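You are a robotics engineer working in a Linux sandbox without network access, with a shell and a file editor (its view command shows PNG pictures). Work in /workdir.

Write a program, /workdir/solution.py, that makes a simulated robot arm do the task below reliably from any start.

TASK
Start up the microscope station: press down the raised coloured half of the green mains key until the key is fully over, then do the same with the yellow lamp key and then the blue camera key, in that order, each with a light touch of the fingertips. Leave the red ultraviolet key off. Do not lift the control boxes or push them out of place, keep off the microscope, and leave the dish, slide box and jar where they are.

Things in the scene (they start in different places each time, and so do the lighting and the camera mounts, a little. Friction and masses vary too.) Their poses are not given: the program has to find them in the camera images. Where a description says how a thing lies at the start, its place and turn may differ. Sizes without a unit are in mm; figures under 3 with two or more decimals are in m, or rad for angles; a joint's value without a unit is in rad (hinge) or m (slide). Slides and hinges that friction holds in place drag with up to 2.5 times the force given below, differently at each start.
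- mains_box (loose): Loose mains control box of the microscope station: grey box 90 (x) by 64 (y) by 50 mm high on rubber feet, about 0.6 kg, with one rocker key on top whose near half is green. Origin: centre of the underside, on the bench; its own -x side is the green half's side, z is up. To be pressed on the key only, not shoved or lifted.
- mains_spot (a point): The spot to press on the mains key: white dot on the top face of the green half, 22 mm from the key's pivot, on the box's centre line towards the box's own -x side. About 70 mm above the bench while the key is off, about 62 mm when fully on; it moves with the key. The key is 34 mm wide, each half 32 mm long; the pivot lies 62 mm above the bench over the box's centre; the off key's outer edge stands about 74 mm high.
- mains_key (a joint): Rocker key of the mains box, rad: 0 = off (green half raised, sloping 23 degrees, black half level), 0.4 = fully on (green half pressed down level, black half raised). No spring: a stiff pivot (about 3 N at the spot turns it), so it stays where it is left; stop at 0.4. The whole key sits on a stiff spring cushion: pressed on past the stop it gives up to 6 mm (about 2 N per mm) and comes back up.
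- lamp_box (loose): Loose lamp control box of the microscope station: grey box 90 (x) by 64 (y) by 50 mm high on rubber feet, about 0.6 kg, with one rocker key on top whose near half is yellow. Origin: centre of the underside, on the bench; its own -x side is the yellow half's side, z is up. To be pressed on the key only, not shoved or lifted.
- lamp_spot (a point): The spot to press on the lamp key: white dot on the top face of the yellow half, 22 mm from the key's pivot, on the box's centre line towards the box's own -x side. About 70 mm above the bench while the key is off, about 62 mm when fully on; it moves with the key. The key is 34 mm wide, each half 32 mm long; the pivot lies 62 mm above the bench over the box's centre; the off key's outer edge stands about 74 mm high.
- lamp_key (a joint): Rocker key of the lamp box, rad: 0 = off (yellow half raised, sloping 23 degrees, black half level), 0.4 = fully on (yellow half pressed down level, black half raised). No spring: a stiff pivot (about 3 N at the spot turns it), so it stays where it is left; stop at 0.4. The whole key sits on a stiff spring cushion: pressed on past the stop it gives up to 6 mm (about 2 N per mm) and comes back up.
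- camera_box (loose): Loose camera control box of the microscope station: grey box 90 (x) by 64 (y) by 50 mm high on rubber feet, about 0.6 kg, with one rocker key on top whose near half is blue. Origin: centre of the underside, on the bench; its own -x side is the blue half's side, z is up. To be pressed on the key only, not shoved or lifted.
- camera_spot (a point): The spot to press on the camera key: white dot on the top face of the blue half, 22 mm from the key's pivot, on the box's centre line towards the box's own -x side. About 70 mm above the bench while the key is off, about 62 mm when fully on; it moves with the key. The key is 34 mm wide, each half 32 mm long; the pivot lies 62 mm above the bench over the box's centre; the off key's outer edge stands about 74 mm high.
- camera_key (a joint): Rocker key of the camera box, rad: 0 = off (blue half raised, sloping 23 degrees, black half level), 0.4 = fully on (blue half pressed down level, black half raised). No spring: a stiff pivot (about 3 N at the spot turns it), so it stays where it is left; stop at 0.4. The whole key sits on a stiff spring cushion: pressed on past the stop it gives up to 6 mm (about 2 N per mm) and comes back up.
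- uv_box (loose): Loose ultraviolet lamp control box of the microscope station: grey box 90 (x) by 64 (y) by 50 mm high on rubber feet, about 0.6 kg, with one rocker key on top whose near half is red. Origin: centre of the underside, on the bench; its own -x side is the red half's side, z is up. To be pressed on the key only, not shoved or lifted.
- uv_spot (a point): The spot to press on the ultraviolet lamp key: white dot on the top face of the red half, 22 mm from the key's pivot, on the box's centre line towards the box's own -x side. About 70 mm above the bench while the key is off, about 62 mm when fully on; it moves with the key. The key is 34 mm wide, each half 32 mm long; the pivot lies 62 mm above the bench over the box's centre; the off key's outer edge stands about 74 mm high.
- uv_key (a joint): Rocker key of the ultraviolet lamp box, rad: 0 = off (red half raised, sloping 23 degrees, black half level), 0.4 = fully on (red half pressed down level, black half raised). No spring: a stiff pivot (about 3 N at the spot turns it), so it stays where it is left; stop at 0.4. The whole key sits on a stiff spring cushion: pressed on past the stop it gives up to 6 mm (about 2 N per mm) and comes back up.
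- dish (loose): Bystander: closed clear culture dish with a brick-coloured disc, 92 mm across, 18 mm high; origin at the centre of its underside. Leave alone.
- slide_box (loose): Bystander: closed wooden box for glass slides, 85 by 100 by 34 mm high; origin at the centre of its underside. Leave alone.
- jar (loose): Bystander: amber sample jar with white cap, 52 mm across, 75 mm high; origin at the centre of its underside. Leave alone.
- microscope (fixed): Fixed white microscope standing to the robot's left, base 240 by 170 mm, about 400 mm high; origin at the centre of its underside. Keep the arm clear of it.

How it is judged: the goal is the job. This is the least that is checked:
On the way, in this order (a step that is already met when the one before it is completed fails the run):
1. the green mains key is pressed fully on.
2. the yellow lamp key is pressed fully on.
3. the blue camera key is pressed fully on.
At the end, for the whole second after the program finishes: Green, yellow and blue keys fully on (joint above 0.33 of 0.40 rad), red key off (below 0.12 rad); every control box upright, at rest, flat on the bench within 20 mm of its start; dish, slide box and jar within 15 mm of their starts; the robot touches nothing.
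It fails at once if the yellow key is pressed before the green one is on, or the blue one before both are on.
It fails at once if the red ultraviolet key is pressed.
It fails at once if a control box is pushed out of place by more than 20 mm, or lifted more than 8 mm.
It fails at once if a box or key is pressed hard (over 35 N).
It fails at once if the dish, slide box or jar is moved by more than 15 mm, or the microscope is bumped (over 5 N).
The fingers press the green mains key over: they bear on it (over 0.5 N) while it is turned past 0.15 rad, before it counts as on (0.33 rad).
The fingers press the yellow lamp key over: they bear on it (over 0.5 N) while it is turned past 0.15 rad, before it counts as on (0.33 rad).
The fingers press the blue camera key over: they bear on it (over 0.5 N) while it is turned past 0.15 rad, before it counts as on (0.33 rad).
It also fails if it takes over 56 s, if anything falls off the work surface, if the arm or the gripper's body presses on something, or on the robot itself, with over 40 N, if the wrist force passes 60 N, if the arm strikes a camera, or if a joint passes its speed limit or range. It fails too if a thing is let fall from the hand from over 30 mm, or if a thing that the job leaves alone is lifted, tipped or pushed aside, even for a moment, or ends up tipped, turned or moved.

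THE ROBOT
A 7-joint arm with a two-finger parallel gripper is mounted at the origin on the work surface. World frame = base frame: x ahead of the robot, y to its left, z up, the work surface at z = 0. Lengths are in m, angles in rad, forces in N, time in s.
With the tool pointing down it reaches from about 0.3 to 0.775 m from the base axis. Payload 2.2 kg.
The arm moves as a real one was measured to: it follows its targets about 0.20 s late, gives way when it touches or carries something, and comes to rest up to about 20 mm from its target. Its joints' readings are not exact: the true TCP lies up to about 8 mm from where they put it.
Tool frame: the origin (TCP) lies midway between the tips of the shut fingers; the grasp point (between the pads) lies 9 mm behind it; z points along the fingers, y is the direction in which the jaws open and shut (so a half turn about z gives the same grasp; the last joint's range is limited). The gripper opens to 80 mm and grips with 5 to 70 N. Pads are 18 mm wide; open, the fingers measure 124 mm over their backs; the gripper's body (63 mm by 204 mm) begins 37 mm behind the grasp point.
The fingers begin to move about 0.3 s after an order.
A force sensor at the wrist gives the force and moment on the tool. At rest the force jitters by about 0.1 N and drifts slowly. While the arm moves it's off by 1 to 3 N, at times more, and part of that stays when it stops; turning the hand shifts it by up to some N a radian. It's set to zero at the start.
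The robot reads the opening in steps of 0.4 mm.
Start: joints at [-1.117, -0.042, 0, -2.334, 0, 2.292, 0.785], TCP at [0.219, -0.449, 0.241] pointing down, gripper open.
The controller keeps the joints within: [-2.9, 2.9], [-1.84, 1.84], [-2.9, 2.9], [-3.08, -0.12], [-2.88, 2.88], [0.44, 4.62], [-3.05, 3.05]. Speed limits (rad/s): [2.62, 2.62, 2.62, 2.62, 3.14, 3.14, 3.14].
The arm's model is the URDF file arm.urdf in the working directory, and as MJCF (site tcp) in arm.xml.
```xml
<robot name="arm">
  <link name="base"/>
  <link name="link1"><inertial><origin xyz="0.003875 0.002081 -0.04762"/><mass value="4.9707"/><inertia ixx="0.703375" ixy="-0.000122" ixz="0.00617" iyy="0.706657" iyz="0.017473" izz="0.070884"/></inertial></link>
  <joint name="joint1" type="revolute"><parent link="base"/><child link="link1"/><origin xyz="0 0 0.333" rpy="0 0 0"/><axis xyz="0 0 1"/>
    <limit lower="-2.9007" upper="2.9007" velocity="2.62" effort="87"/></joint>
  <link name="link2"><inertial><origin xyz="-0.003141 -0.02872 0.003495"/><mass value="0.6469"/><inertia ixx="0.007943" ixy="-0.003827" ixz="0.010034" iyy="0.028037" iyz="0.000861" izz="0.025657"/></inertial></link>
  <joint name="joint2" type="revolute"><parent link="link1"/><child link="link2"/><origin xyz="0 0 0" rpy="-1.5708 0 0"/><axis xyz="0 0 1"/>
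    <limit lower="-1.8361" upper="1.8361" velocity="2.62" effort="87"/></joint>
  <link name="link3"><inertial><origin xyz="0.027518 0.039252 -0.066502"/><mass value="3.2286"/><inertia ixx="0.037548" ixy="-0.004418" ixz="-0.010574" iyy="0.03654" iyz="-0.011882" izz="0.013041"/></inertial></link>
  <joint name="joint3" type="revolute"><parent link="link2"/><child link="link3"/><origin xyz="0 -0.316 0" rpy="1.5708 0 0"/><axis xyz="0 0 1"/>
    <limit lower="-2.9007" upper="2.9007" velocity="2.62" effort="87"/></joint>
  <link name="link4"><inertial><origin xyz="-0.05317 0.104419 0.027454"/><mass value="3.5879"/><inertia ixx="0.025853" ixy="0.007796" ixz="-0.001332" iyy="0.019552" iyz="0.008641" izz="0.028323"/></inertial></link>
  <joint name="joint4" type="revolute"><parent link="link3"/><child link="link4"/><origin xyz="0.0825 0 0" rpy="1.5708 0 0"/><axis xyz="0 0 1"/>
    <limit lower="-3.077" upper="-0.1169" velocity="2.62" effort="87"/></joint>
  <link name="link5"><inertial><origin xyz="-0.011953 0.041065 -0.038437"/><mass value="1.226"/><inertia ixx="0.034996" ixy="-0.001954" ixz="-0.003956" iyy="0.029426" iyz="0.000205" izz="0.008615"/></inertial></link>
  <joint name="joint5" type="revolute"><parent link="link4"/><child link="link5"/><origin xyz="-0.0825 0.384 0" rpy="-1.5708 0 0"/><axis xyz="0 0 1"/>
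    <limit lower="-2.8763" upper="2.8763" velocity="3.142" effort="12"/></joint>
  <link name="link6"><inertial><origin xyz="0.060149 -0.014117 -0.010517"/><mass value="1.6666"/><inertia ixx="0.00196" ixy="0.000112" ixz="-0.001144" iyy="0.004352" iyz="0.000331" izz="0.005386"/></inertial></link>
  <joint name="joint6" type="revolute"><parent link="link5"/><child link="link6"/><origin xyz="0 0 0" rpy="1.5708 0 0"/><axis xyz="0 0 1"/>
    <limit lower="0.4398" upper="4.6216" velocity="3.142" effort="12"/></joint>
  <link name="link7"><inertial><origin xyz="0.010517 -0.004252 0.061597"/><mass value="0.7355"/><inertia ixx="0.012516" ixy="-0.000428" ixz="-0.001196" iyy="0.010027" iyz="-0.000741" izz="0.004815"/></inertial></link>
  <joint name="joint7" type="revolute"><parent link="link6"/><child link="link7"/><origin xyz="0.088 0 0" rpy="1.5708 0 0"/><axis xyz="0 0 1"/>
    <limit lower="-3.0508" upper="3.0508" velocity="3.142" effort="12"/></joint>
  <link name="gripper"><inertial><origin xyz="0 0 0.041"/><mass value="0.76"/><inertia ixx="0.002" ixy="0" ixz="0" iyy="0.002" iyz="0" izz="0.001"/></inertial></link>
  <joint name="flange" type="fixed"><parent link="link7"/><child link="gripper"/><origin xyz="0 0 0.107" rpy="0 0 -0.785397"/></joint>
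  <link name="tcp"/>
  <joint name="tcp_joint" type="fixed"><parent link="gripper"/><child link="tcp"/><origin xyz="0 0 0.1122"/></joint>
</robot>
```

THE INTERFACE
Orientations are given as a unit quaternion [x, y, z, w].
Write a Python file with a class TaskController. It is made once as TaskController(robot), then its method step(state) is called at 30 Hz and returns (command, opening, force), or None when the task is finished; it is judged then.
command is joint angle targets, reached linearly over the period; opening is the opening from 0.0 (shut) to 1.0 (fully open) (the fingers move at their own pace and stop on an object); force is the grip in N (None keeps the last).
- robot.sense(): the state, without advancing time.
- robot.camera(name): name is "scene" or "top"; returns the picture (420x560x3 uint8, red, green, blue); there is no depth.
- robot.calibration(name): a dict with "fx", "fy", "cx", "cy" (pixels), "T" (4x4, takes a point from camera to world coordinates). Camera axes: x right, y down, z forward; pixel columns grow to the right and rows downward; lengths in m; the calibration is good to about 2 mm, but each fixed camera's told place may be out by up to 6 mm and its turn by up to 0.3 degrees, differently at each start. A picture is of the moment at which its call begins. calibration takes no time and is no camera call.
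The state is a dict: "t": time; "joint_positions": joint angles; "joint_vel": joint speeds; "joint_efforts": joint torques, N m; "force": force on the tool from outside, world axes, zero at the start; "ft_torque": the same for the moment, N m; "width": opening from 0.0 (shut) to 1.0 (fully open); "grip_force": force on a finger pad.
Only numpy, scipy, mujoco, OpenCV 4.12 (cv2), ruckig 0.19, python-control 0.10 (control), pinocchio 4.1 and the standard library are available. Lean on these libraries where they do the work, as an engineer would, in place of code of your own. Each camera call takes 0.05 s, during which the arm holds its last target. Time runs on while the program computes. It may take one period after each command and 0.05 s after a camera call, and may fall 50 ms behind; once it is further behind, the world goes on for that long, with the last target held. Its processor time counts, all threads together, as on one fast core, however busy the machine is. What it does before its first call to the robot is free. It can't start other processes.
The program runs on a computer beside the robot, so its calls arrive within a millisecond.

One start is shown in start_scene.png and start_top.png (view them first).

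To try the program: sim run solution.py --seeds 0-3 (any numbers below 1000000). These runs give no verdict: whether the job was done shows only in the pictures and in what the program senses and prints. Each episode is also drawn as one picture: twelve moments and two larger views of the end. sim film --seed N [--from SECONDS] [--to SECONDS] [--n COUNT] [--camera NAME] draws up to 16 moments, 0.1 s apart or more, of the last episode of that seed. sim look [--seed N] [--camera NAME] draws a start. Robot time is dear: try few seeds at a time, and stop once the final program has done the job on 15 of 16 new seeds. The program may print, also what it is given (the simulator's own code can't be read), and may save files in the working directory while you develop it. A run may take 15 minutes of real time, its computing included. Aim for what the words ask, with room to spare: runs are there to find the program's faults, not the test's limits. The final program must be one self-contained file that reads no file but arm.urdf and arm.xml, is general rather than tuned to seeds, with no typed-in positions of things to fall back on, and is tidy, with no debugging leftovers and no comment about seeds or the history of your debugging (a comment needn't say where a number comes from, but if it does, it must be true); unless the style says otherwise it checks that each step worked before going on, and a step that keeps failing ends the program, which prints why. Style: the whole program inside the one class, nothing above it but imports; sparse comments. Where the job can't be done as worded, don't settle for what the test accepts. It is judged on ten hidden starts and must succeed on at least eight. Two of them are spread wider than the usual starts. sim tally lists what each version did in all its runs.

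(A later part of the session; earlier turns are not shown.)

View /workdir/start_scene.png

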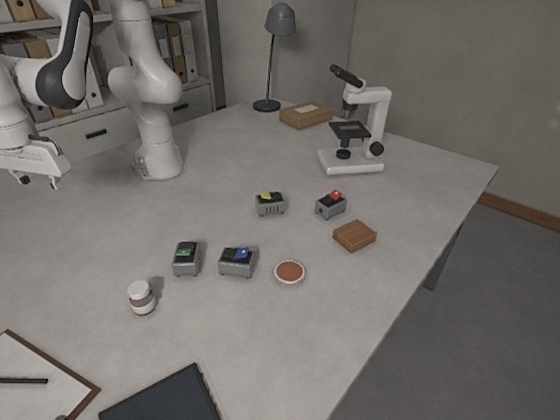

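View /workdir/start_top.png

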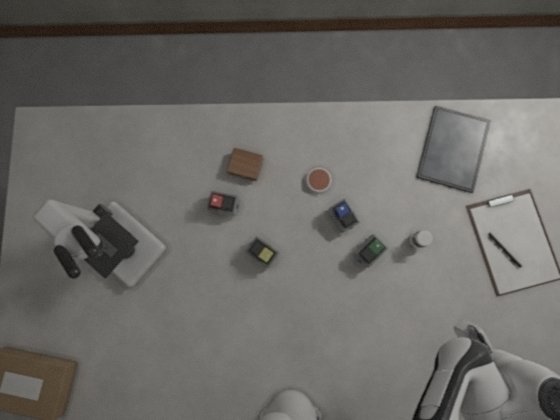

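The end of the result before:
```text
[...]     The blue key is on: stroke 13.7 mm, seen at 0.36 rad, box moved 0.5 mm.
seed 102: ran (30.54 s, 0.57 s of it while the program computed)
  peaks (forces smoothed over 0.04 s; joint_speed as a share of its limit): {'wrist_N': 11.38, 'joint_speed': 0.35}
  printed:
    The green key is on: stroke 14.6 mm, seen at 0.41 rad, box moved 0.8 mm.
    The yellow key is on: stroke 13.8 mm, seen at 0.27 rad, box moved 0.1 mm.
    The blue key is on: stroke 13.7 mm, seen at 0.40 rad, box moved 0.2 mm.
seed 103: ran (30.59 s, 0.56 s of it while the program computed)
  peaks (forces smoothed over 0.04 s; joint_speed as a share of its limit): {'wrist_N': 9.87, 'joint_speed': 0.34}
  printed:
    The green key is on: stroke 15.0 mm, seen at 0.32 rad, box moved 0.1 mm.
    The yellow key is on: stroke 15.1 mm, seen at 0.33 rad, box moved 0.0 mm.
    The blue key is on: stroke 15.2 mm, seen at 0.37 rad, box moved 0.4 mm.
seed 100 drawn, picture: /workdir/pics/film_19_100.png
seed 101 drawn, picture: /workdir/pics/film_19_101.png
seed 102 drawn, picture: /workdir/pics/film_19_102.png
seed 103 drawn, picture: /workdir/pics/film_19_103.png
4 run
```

```bash
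cd /workdir; cat > ends.py <<'E'
import sys,glob,cv2,numpy as np
ims=[]
for s in sys.argv[1:]:
    f=sorted(glob.glob(f'pics/film_*_{s}.png'))[-1];im=cv2.imread(f)[675:,600:][130:370,110:470]
    im=cv2.convertScaleAbs(cv2.resize(im,None,fx=2.6,fy=2.6,interpolation=cv2.INTER_CUBIC),alpha=1.35);cv2.putText(im,s,(10,30),0,1,(0,0,255),2);ims.append(im)
cv2.imwrite('z.png',np.vstack([np.hstack(ims[i:i+2]) for i in range(0,len(ims),2)]))
E
python ends.py 100 101 102 103
```

View /workdir/z.png

View /workdir/pics/film_19_102.png

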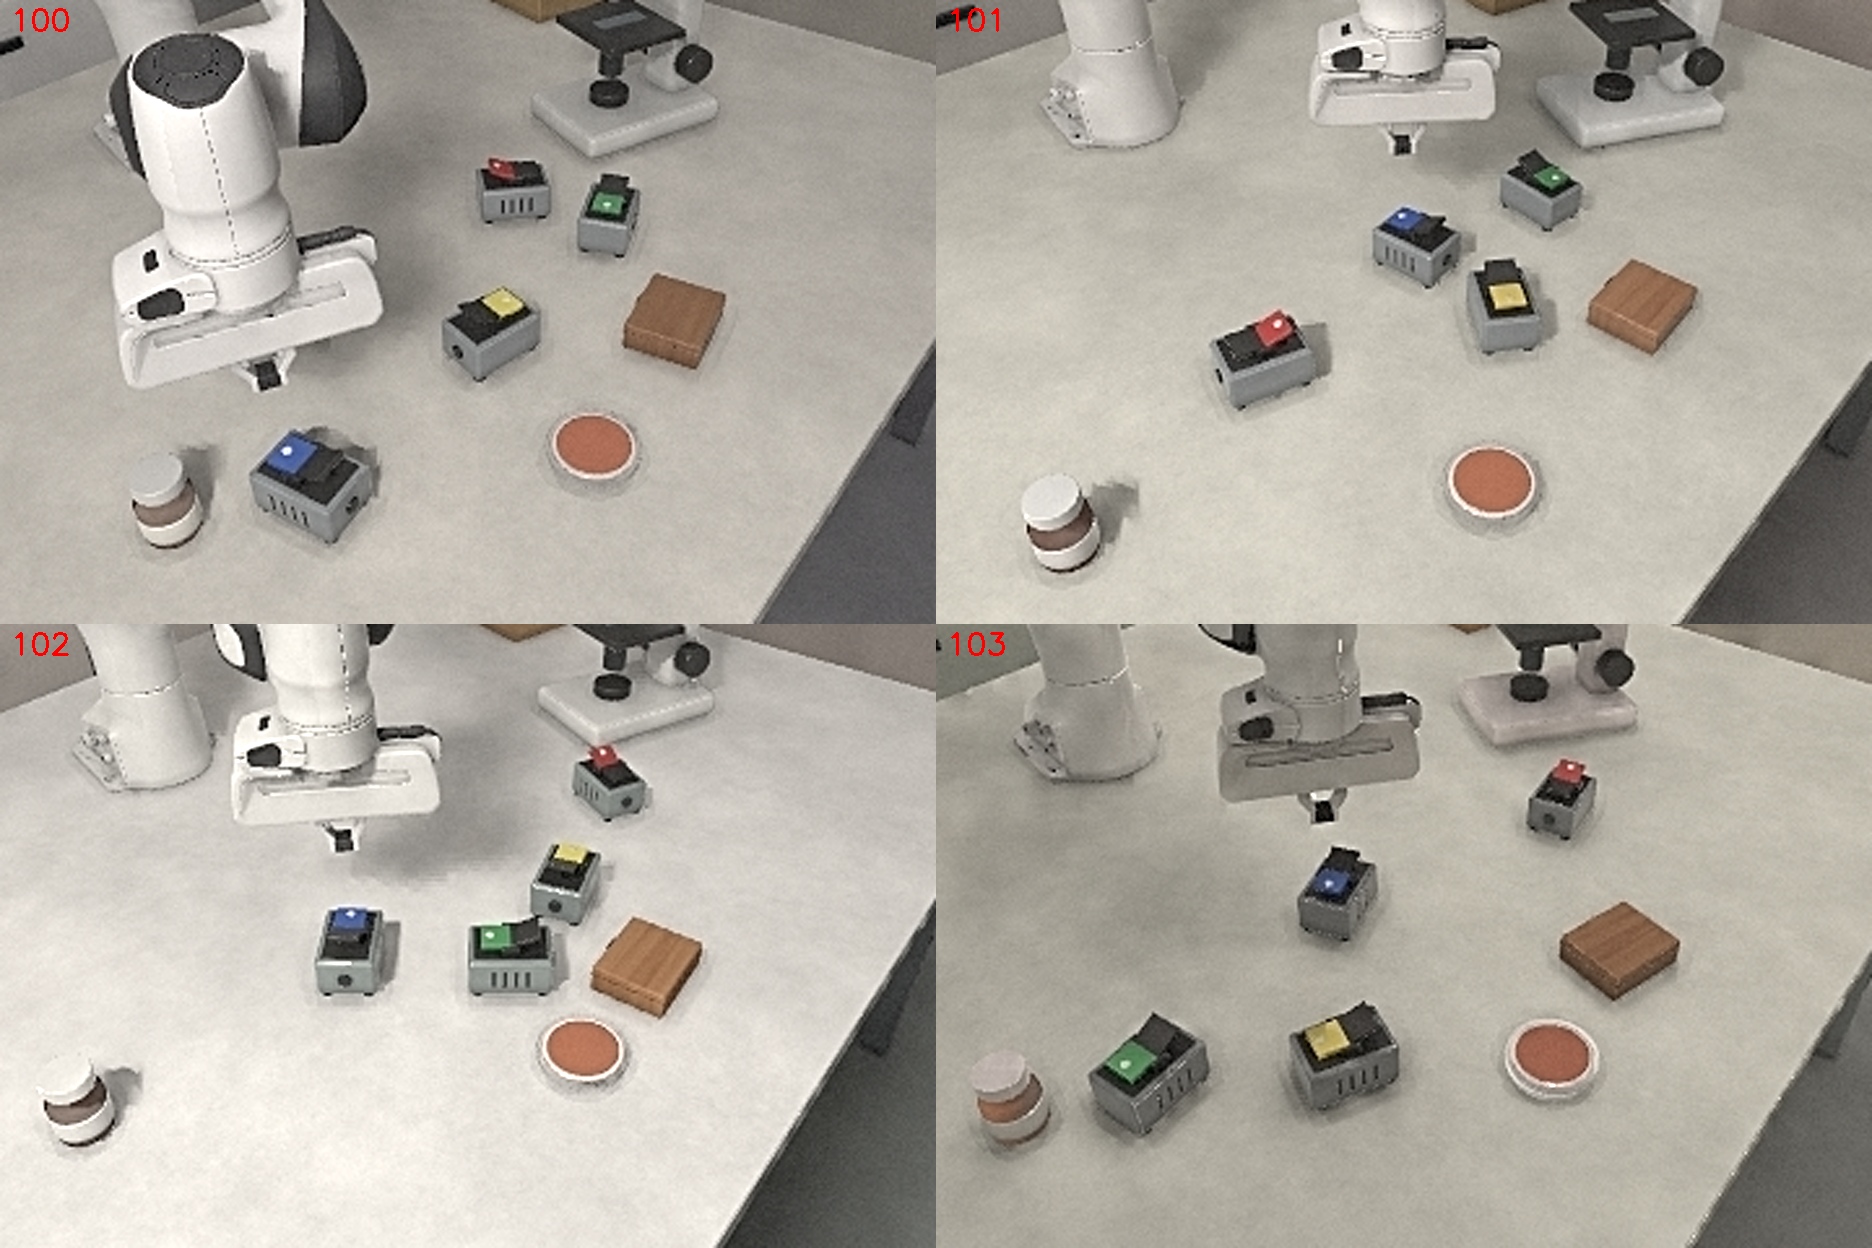

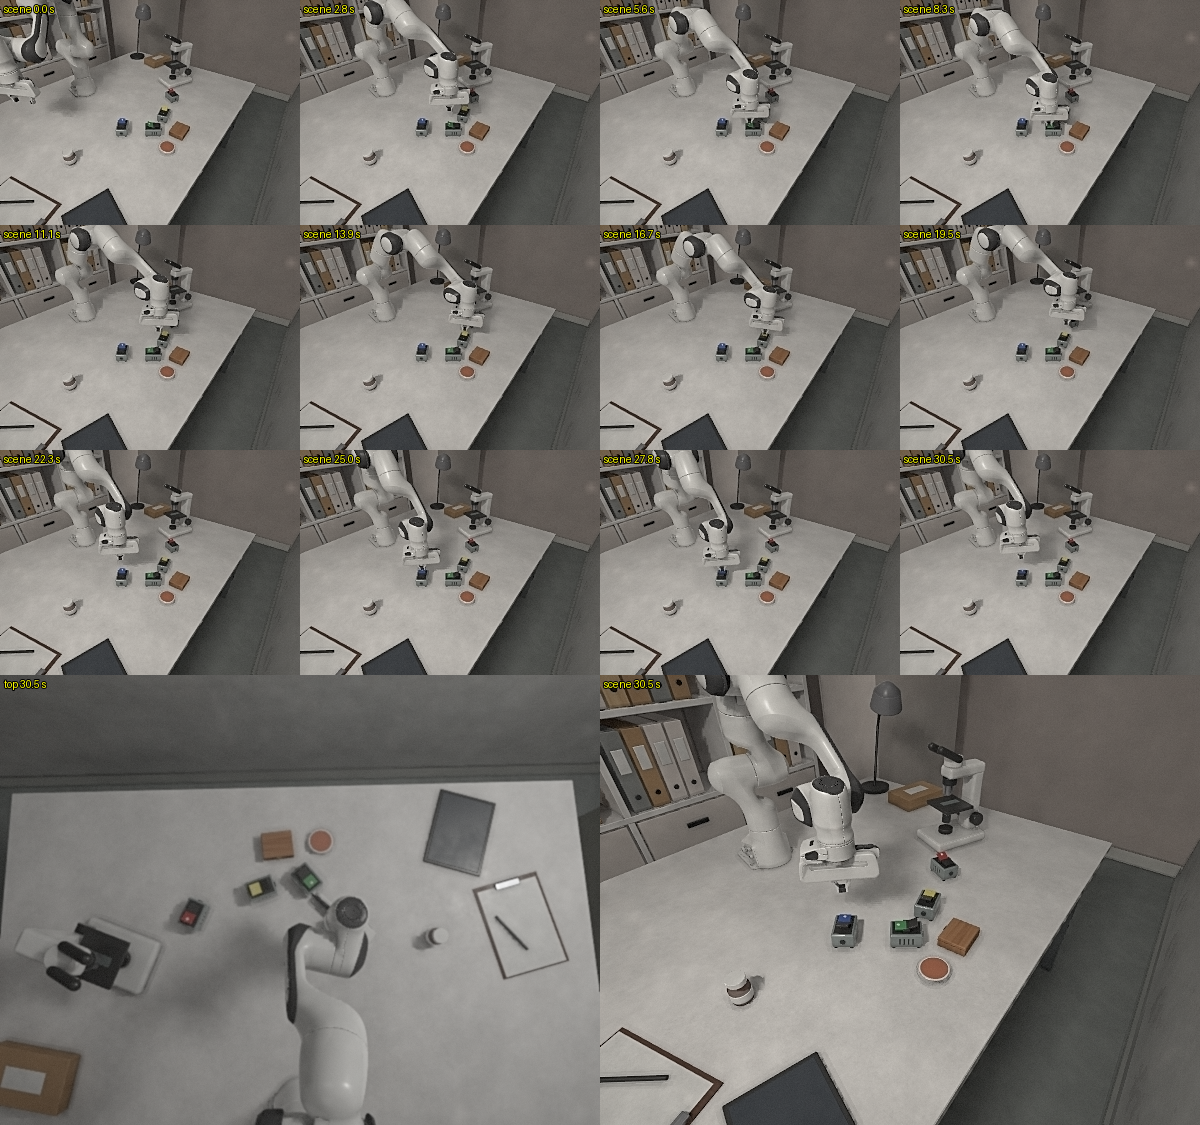

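```bash
cd /workdir; sim run solution.py --seeds 104-109 | grep -v drawn; python ends.py 104 105 106 107 108 109
```

View /workdir/z.png

```text
seed 104: ran (30.48 s, 0.52 s of it while the program computed)
  peaks (forces smoothed over 0.04 s; joint_speed as a share of its limit): {'wrist_N': 9.41, 'joint_speed': 0.35}
  printed:
    The green key is on: stroke 14.3 mm, seen at 0.38 rad, box moved 1.1 mm.
    The yellow key is on: stroke 14.8 mm, seen at 0.39 rad, box moved 0.3 mm.
    The blue key is on: stroke 14.8 mm, seen at 0.38 rad, box moved 0.6 mm.
seed 105: ran (30.62 s, 0.59 s of it while the program computed)
  peaks (forces smoothed over 0.04 s; joint_speed as a share of its limit): {'wrist_N': 8.38, 'joint_speed': 0.44}
  printed:
    The green key is on: stroke 13.4 mm, seen at 0.38 rad, box moved 0.5 mm.
    The yellow key is on: stroke 13.8 mm, seen at 0.40 rad, box moved 1.1 mm.
    The blue key is on: stroke 14.2 mm, seen at 0.41 rad, box moved 0.8 mm.
seed 106: ran (30.02 s, 0.52 s of it while the program computed)
  peaks (forces smoothed over 0.04 s; joint_speed as a share of its limit): {'wrist_N': 9.89, 'joint_speed': 0.35}
  printed:
    The green key is on: stroke 13.8 mm, seen at 0.40 rad, box moved 0.8 mm.
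    The yellow key is on: stroke 13.1 mm, seen at 0.35 rad, box moved 0.9 mm.
    The blue key is on: stroke 14.7 mm, seen at 0.41 rad, box moved 0.9 mm.
seed 107: ran (31.46 s, 0.53 s of it while the program computed)
  peaks (forces smoothed over 0.04 s; joint_speed as a share of its limit): {'wrist_N': 9.32, 'joint_speed': 0.35}
  printed:
    The green key is on: stroke 11.9 mm, seen at 0.39 rad, box moved 0.8 mm.
    The yellow key is on: stroke 14.3 mm, seen at 0.43 rad, box moved 0.4 mm.
    The blue key is on: stroke 13.5 mm, seen at 0.42 rad, box moved 0.4 mm.
seed 108: ran (30.75 s, 0.52 s of it while the program computed)
  peaks (forces smoothed over 0.04 s; joint_speed as a share of its limit): {'wrist_N': 10.61, 'joint_speed': 0.35}
  printed:
    The green key is on: stroke 15.6 mm, seen at 0.36 rad, box moved 0.3 mm.
    The yellow key is on: stroke 15.5 mm, seen at 0.33 rad, box moved 0.5 mm.
    The blue key is on: stroke 14.8 mm, seen at 0.39 rad, box moved 0.4 mm.
seed 109: ran (30.12 s, 0.53 s of it while the program computed)
  peaks (forces smoothed over 0.04 s; joint_speed as a share of its limit): {'wrist_N': 10.05, 'joint_speed': 0.4}
  printed:
    The green key is on: stroke 15.1 mm, seen at 0.39 rad, box moved 0.9 mm.
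    The yellow key is on: stroke 14.5 mm, seen at 0.41 rad, box moved 1.0 mm.
    The blue key is on: stroke 14.9 mm, seen at 0.42 rad, box moved 0.7 mm.
6 run
```

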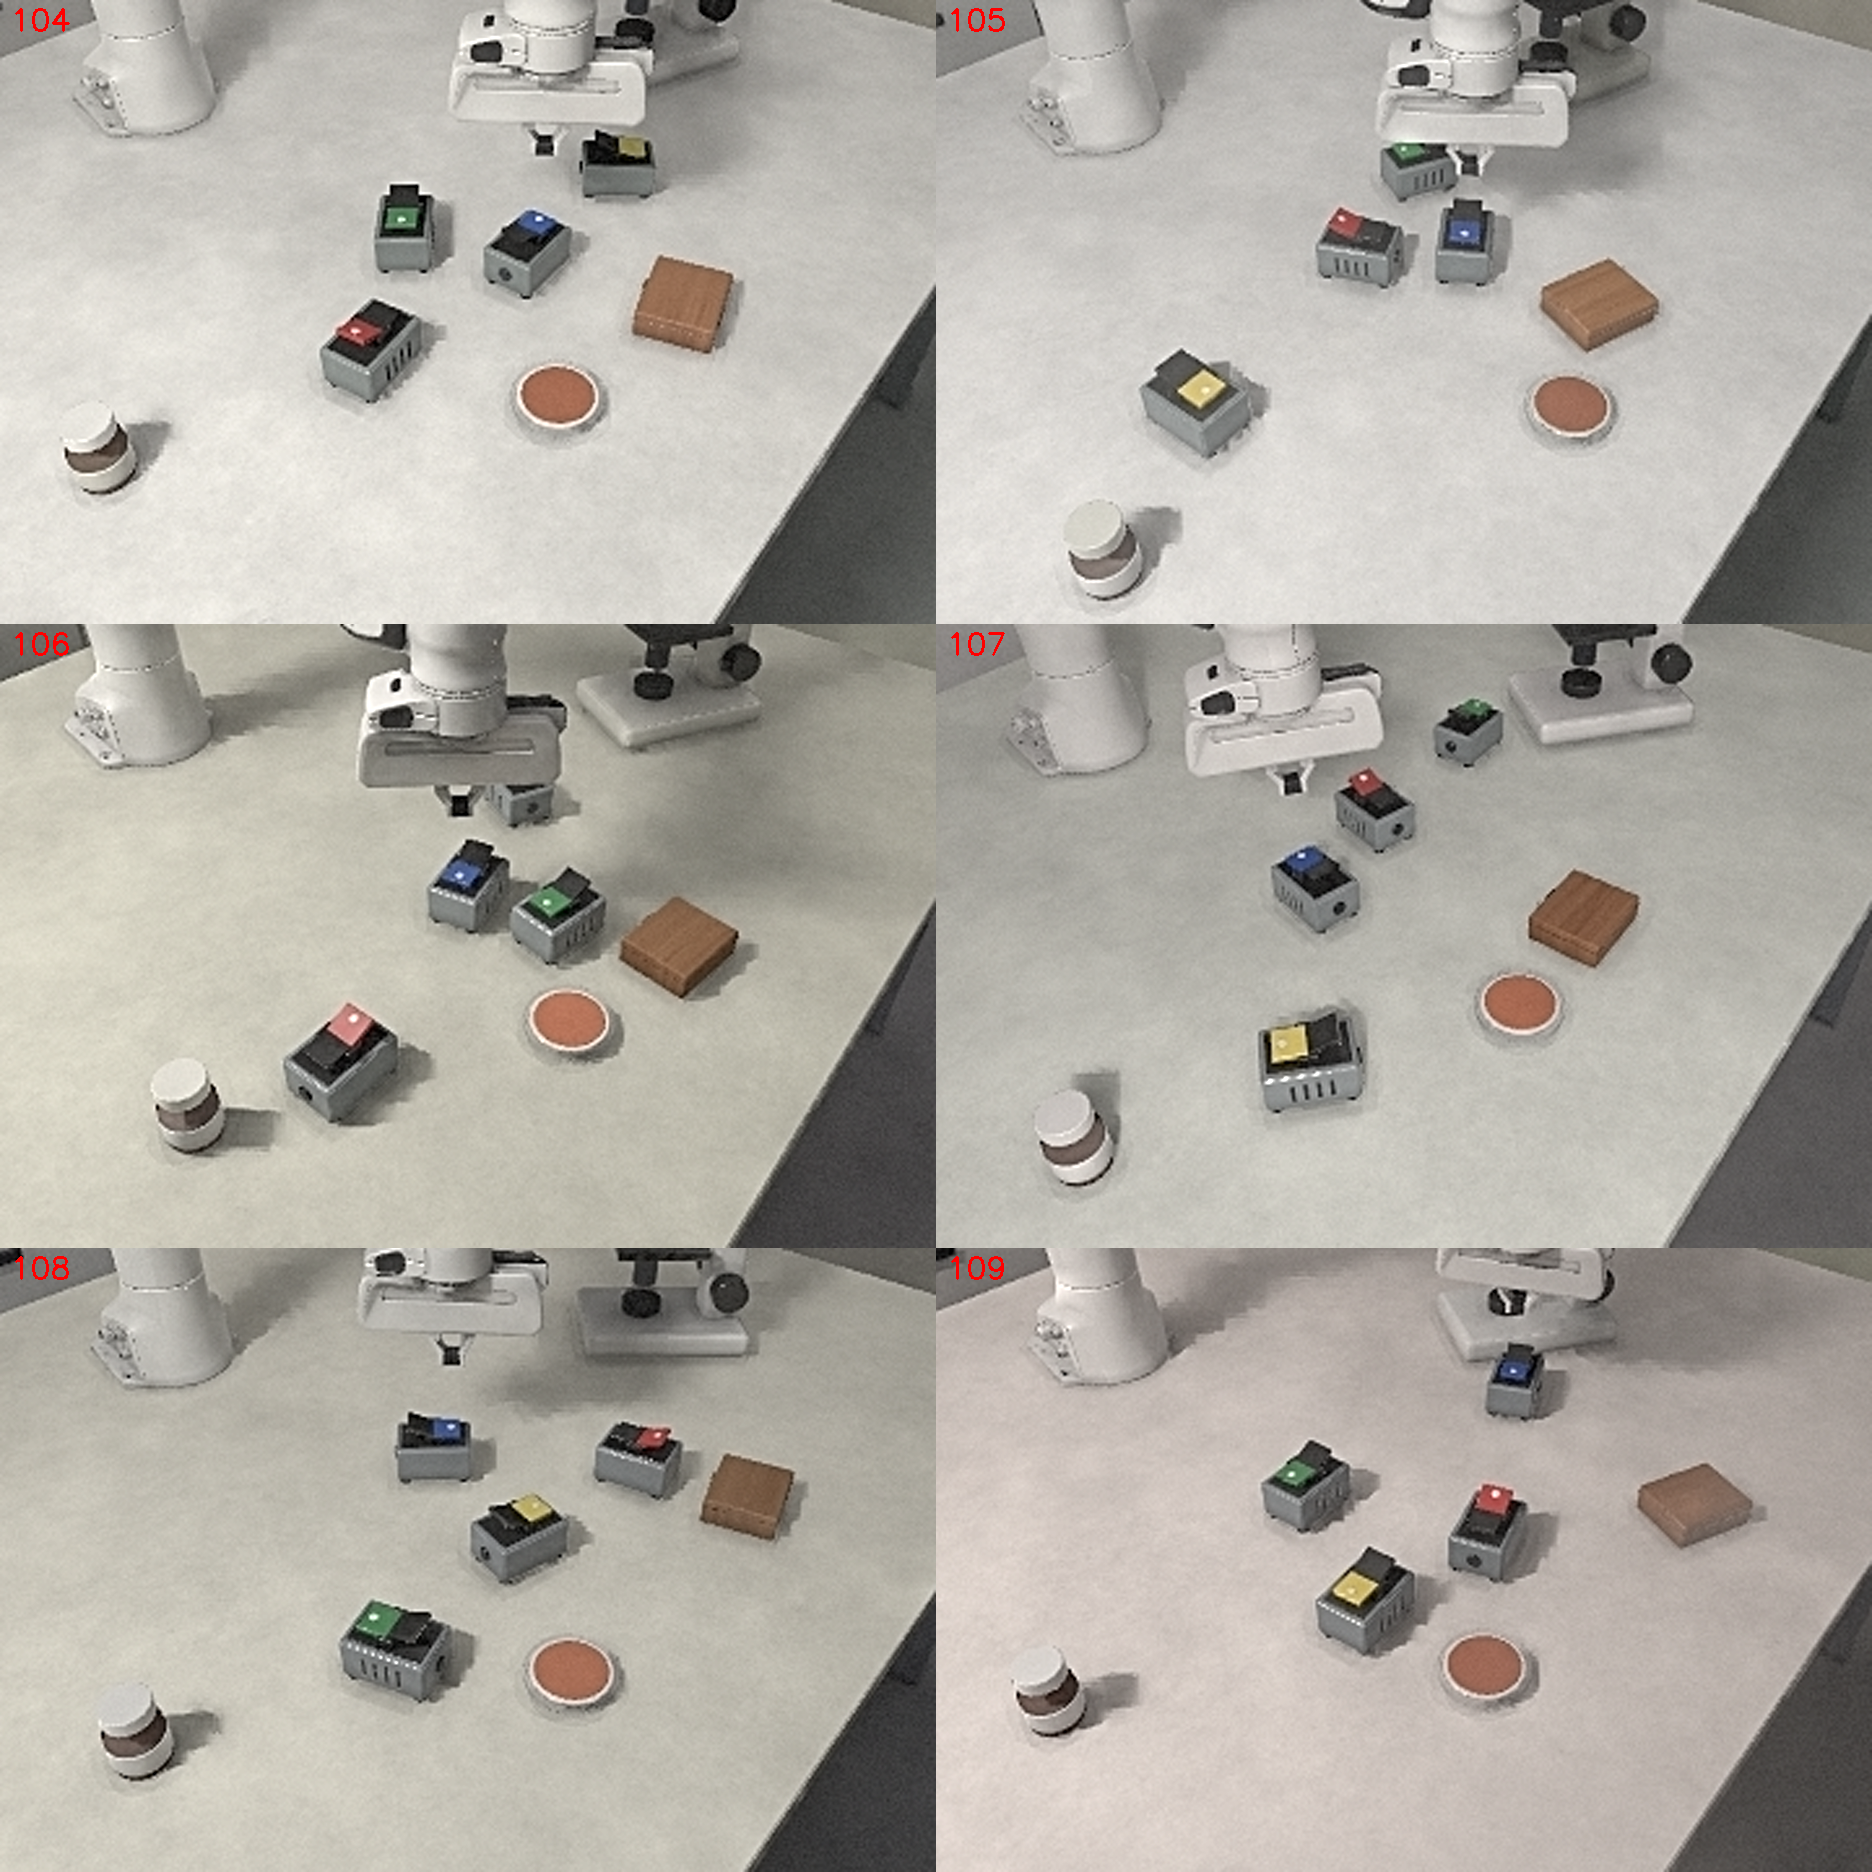

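```bash
cd /workdir; sim run solution.py --seeds 110-115 | grep -v drawn; python ends.py 110 111 112 113 114 115
```

View /workdir/z.png

```text
seed 110: ran (47.65 s, 0.72 s of it while the program computed)
  peaks (forces smoothed over 0.04 s; joint_speed as a share of its limit): {'wrist_N': 14.12, 'joint_speed': 0.35}
  printed:
    The green key is not on: stroke 5.6 mm, seen at 0.10 rad, box moved 1.2 mm.
    The green key is on: stroke 10.6 mm, seen at 0.31 rad, box moved 23.6 mm.
    The yellow key is not on: stroke 5.6 mm, seen at 0.16 rad, box moved 4.3 mm.
    The yellow key is not on: stroke 8.1 mm, seen at 0.15 rad, box moved 5.8 mm.
    The yellow key is not on: stroke 7.2 mm, seen at 0.13 rad, box moved 6.6 mm.
    Stopped: the yellow key did not go over in 3 presses.
seed 111: ran (31.92 s, 0.53 s of it while the program computed)
  peaks (forces smoothed over 0.04 s; joint_speed as a share of its limit): {'wrist_N': 10.67, 'joint_speed': 0.43}
  printed:
    The green key is on: stroke 15.3 mm, seen at 0.33 rad, box moved 0.1 mm.
    The yellow key is on: stroke 13.8 mm, seen at 0.36 rad, box moved 1.3 mm.
    The blue key is on: stroke 15.4 mm, seen at 0.39 rad, box moved 0.2 mm.
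seed 112: ran (31.34 s, 0.54 s of it while the program computed)
  peaks (forces smoothed over 0.04 s; joint_speed as a share of its limit): {'wrist_N': 9.92, 'joint_speed': 0.44}
  printed:
    The green key is on: stroke 14.2 mm, seen at 0.38 rad, box moved 0.4 mm.
    The yellow key is on: stroke 15.7 mm, seen at 0.37 rad, box moved 0.6 mm.
    The blue key is on: stroke 15.2 mm, seen at 0.37 rad, box moved 0.7 mm.
seed 113: ran (29.07 s, 0.51 s of it while the program computed)
  peaks (forces smoothed over 0.04 s; joint_speed as a share of its limit): {'wrist_N': 8.8, 'joint_speed': 0.4}
  printed:
    The green key is on: stroke 13.9 mm, seen at 0.35 rad, box moved 0.5 mm.
    The yellow key is on: stroke 13.1 mm, seen at 0.23 rad, box moved 1.1 mm.
    The blue key is on: stroke 13.8 mm, seen at 0.35 rad, box moved 1.1 mm.
seed 114: ran (30.21 s, 0.51 s of it while the program computed)
  peaks (forces smoothed over 0.04 s; joint_speed as a share of its limit): {'wrist_N': 9.43, 'joint_speed': 0.44}
  printed:
    The green key is on: stroke 14.7 mm, seen at 0.38 rad, box moved 0.7 mm.
    The yellow key is on: stroke 14.4 mm, seen at 0.30 rad, box moved 0.3 mm.
    The blue key is on: stroke 15.0 mm, seen at 0.43 rad, box moved 1.2 mm.
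seed 115: ran (38.93 s, 0.47 s of it while the program computed)
  peaks (forces smoothed over 0.04 s; joint_speed as a share of its limit): {'wrist_N': 17.66, 'joint_speed': 0.35}
  printed:
    The green key is on: stroke 14.4 mm, seen at 0.45 rad, box moved 0.7 mm.
    The yellow key is not on: stroke 15.4 mm, seen at -0.27 rad, box moved 1.0 mm.
    The yellow key is not on: stroke 6.3 mm, seen at -0.25 rad, box moved 1.0 mm.
    The yellow key is not on: stroke 6.5 mm, seen at 0.17 rad, box moved 0.5 mm.
    Stopped: the yellow key did not go over in 3 presses.
6 run
```

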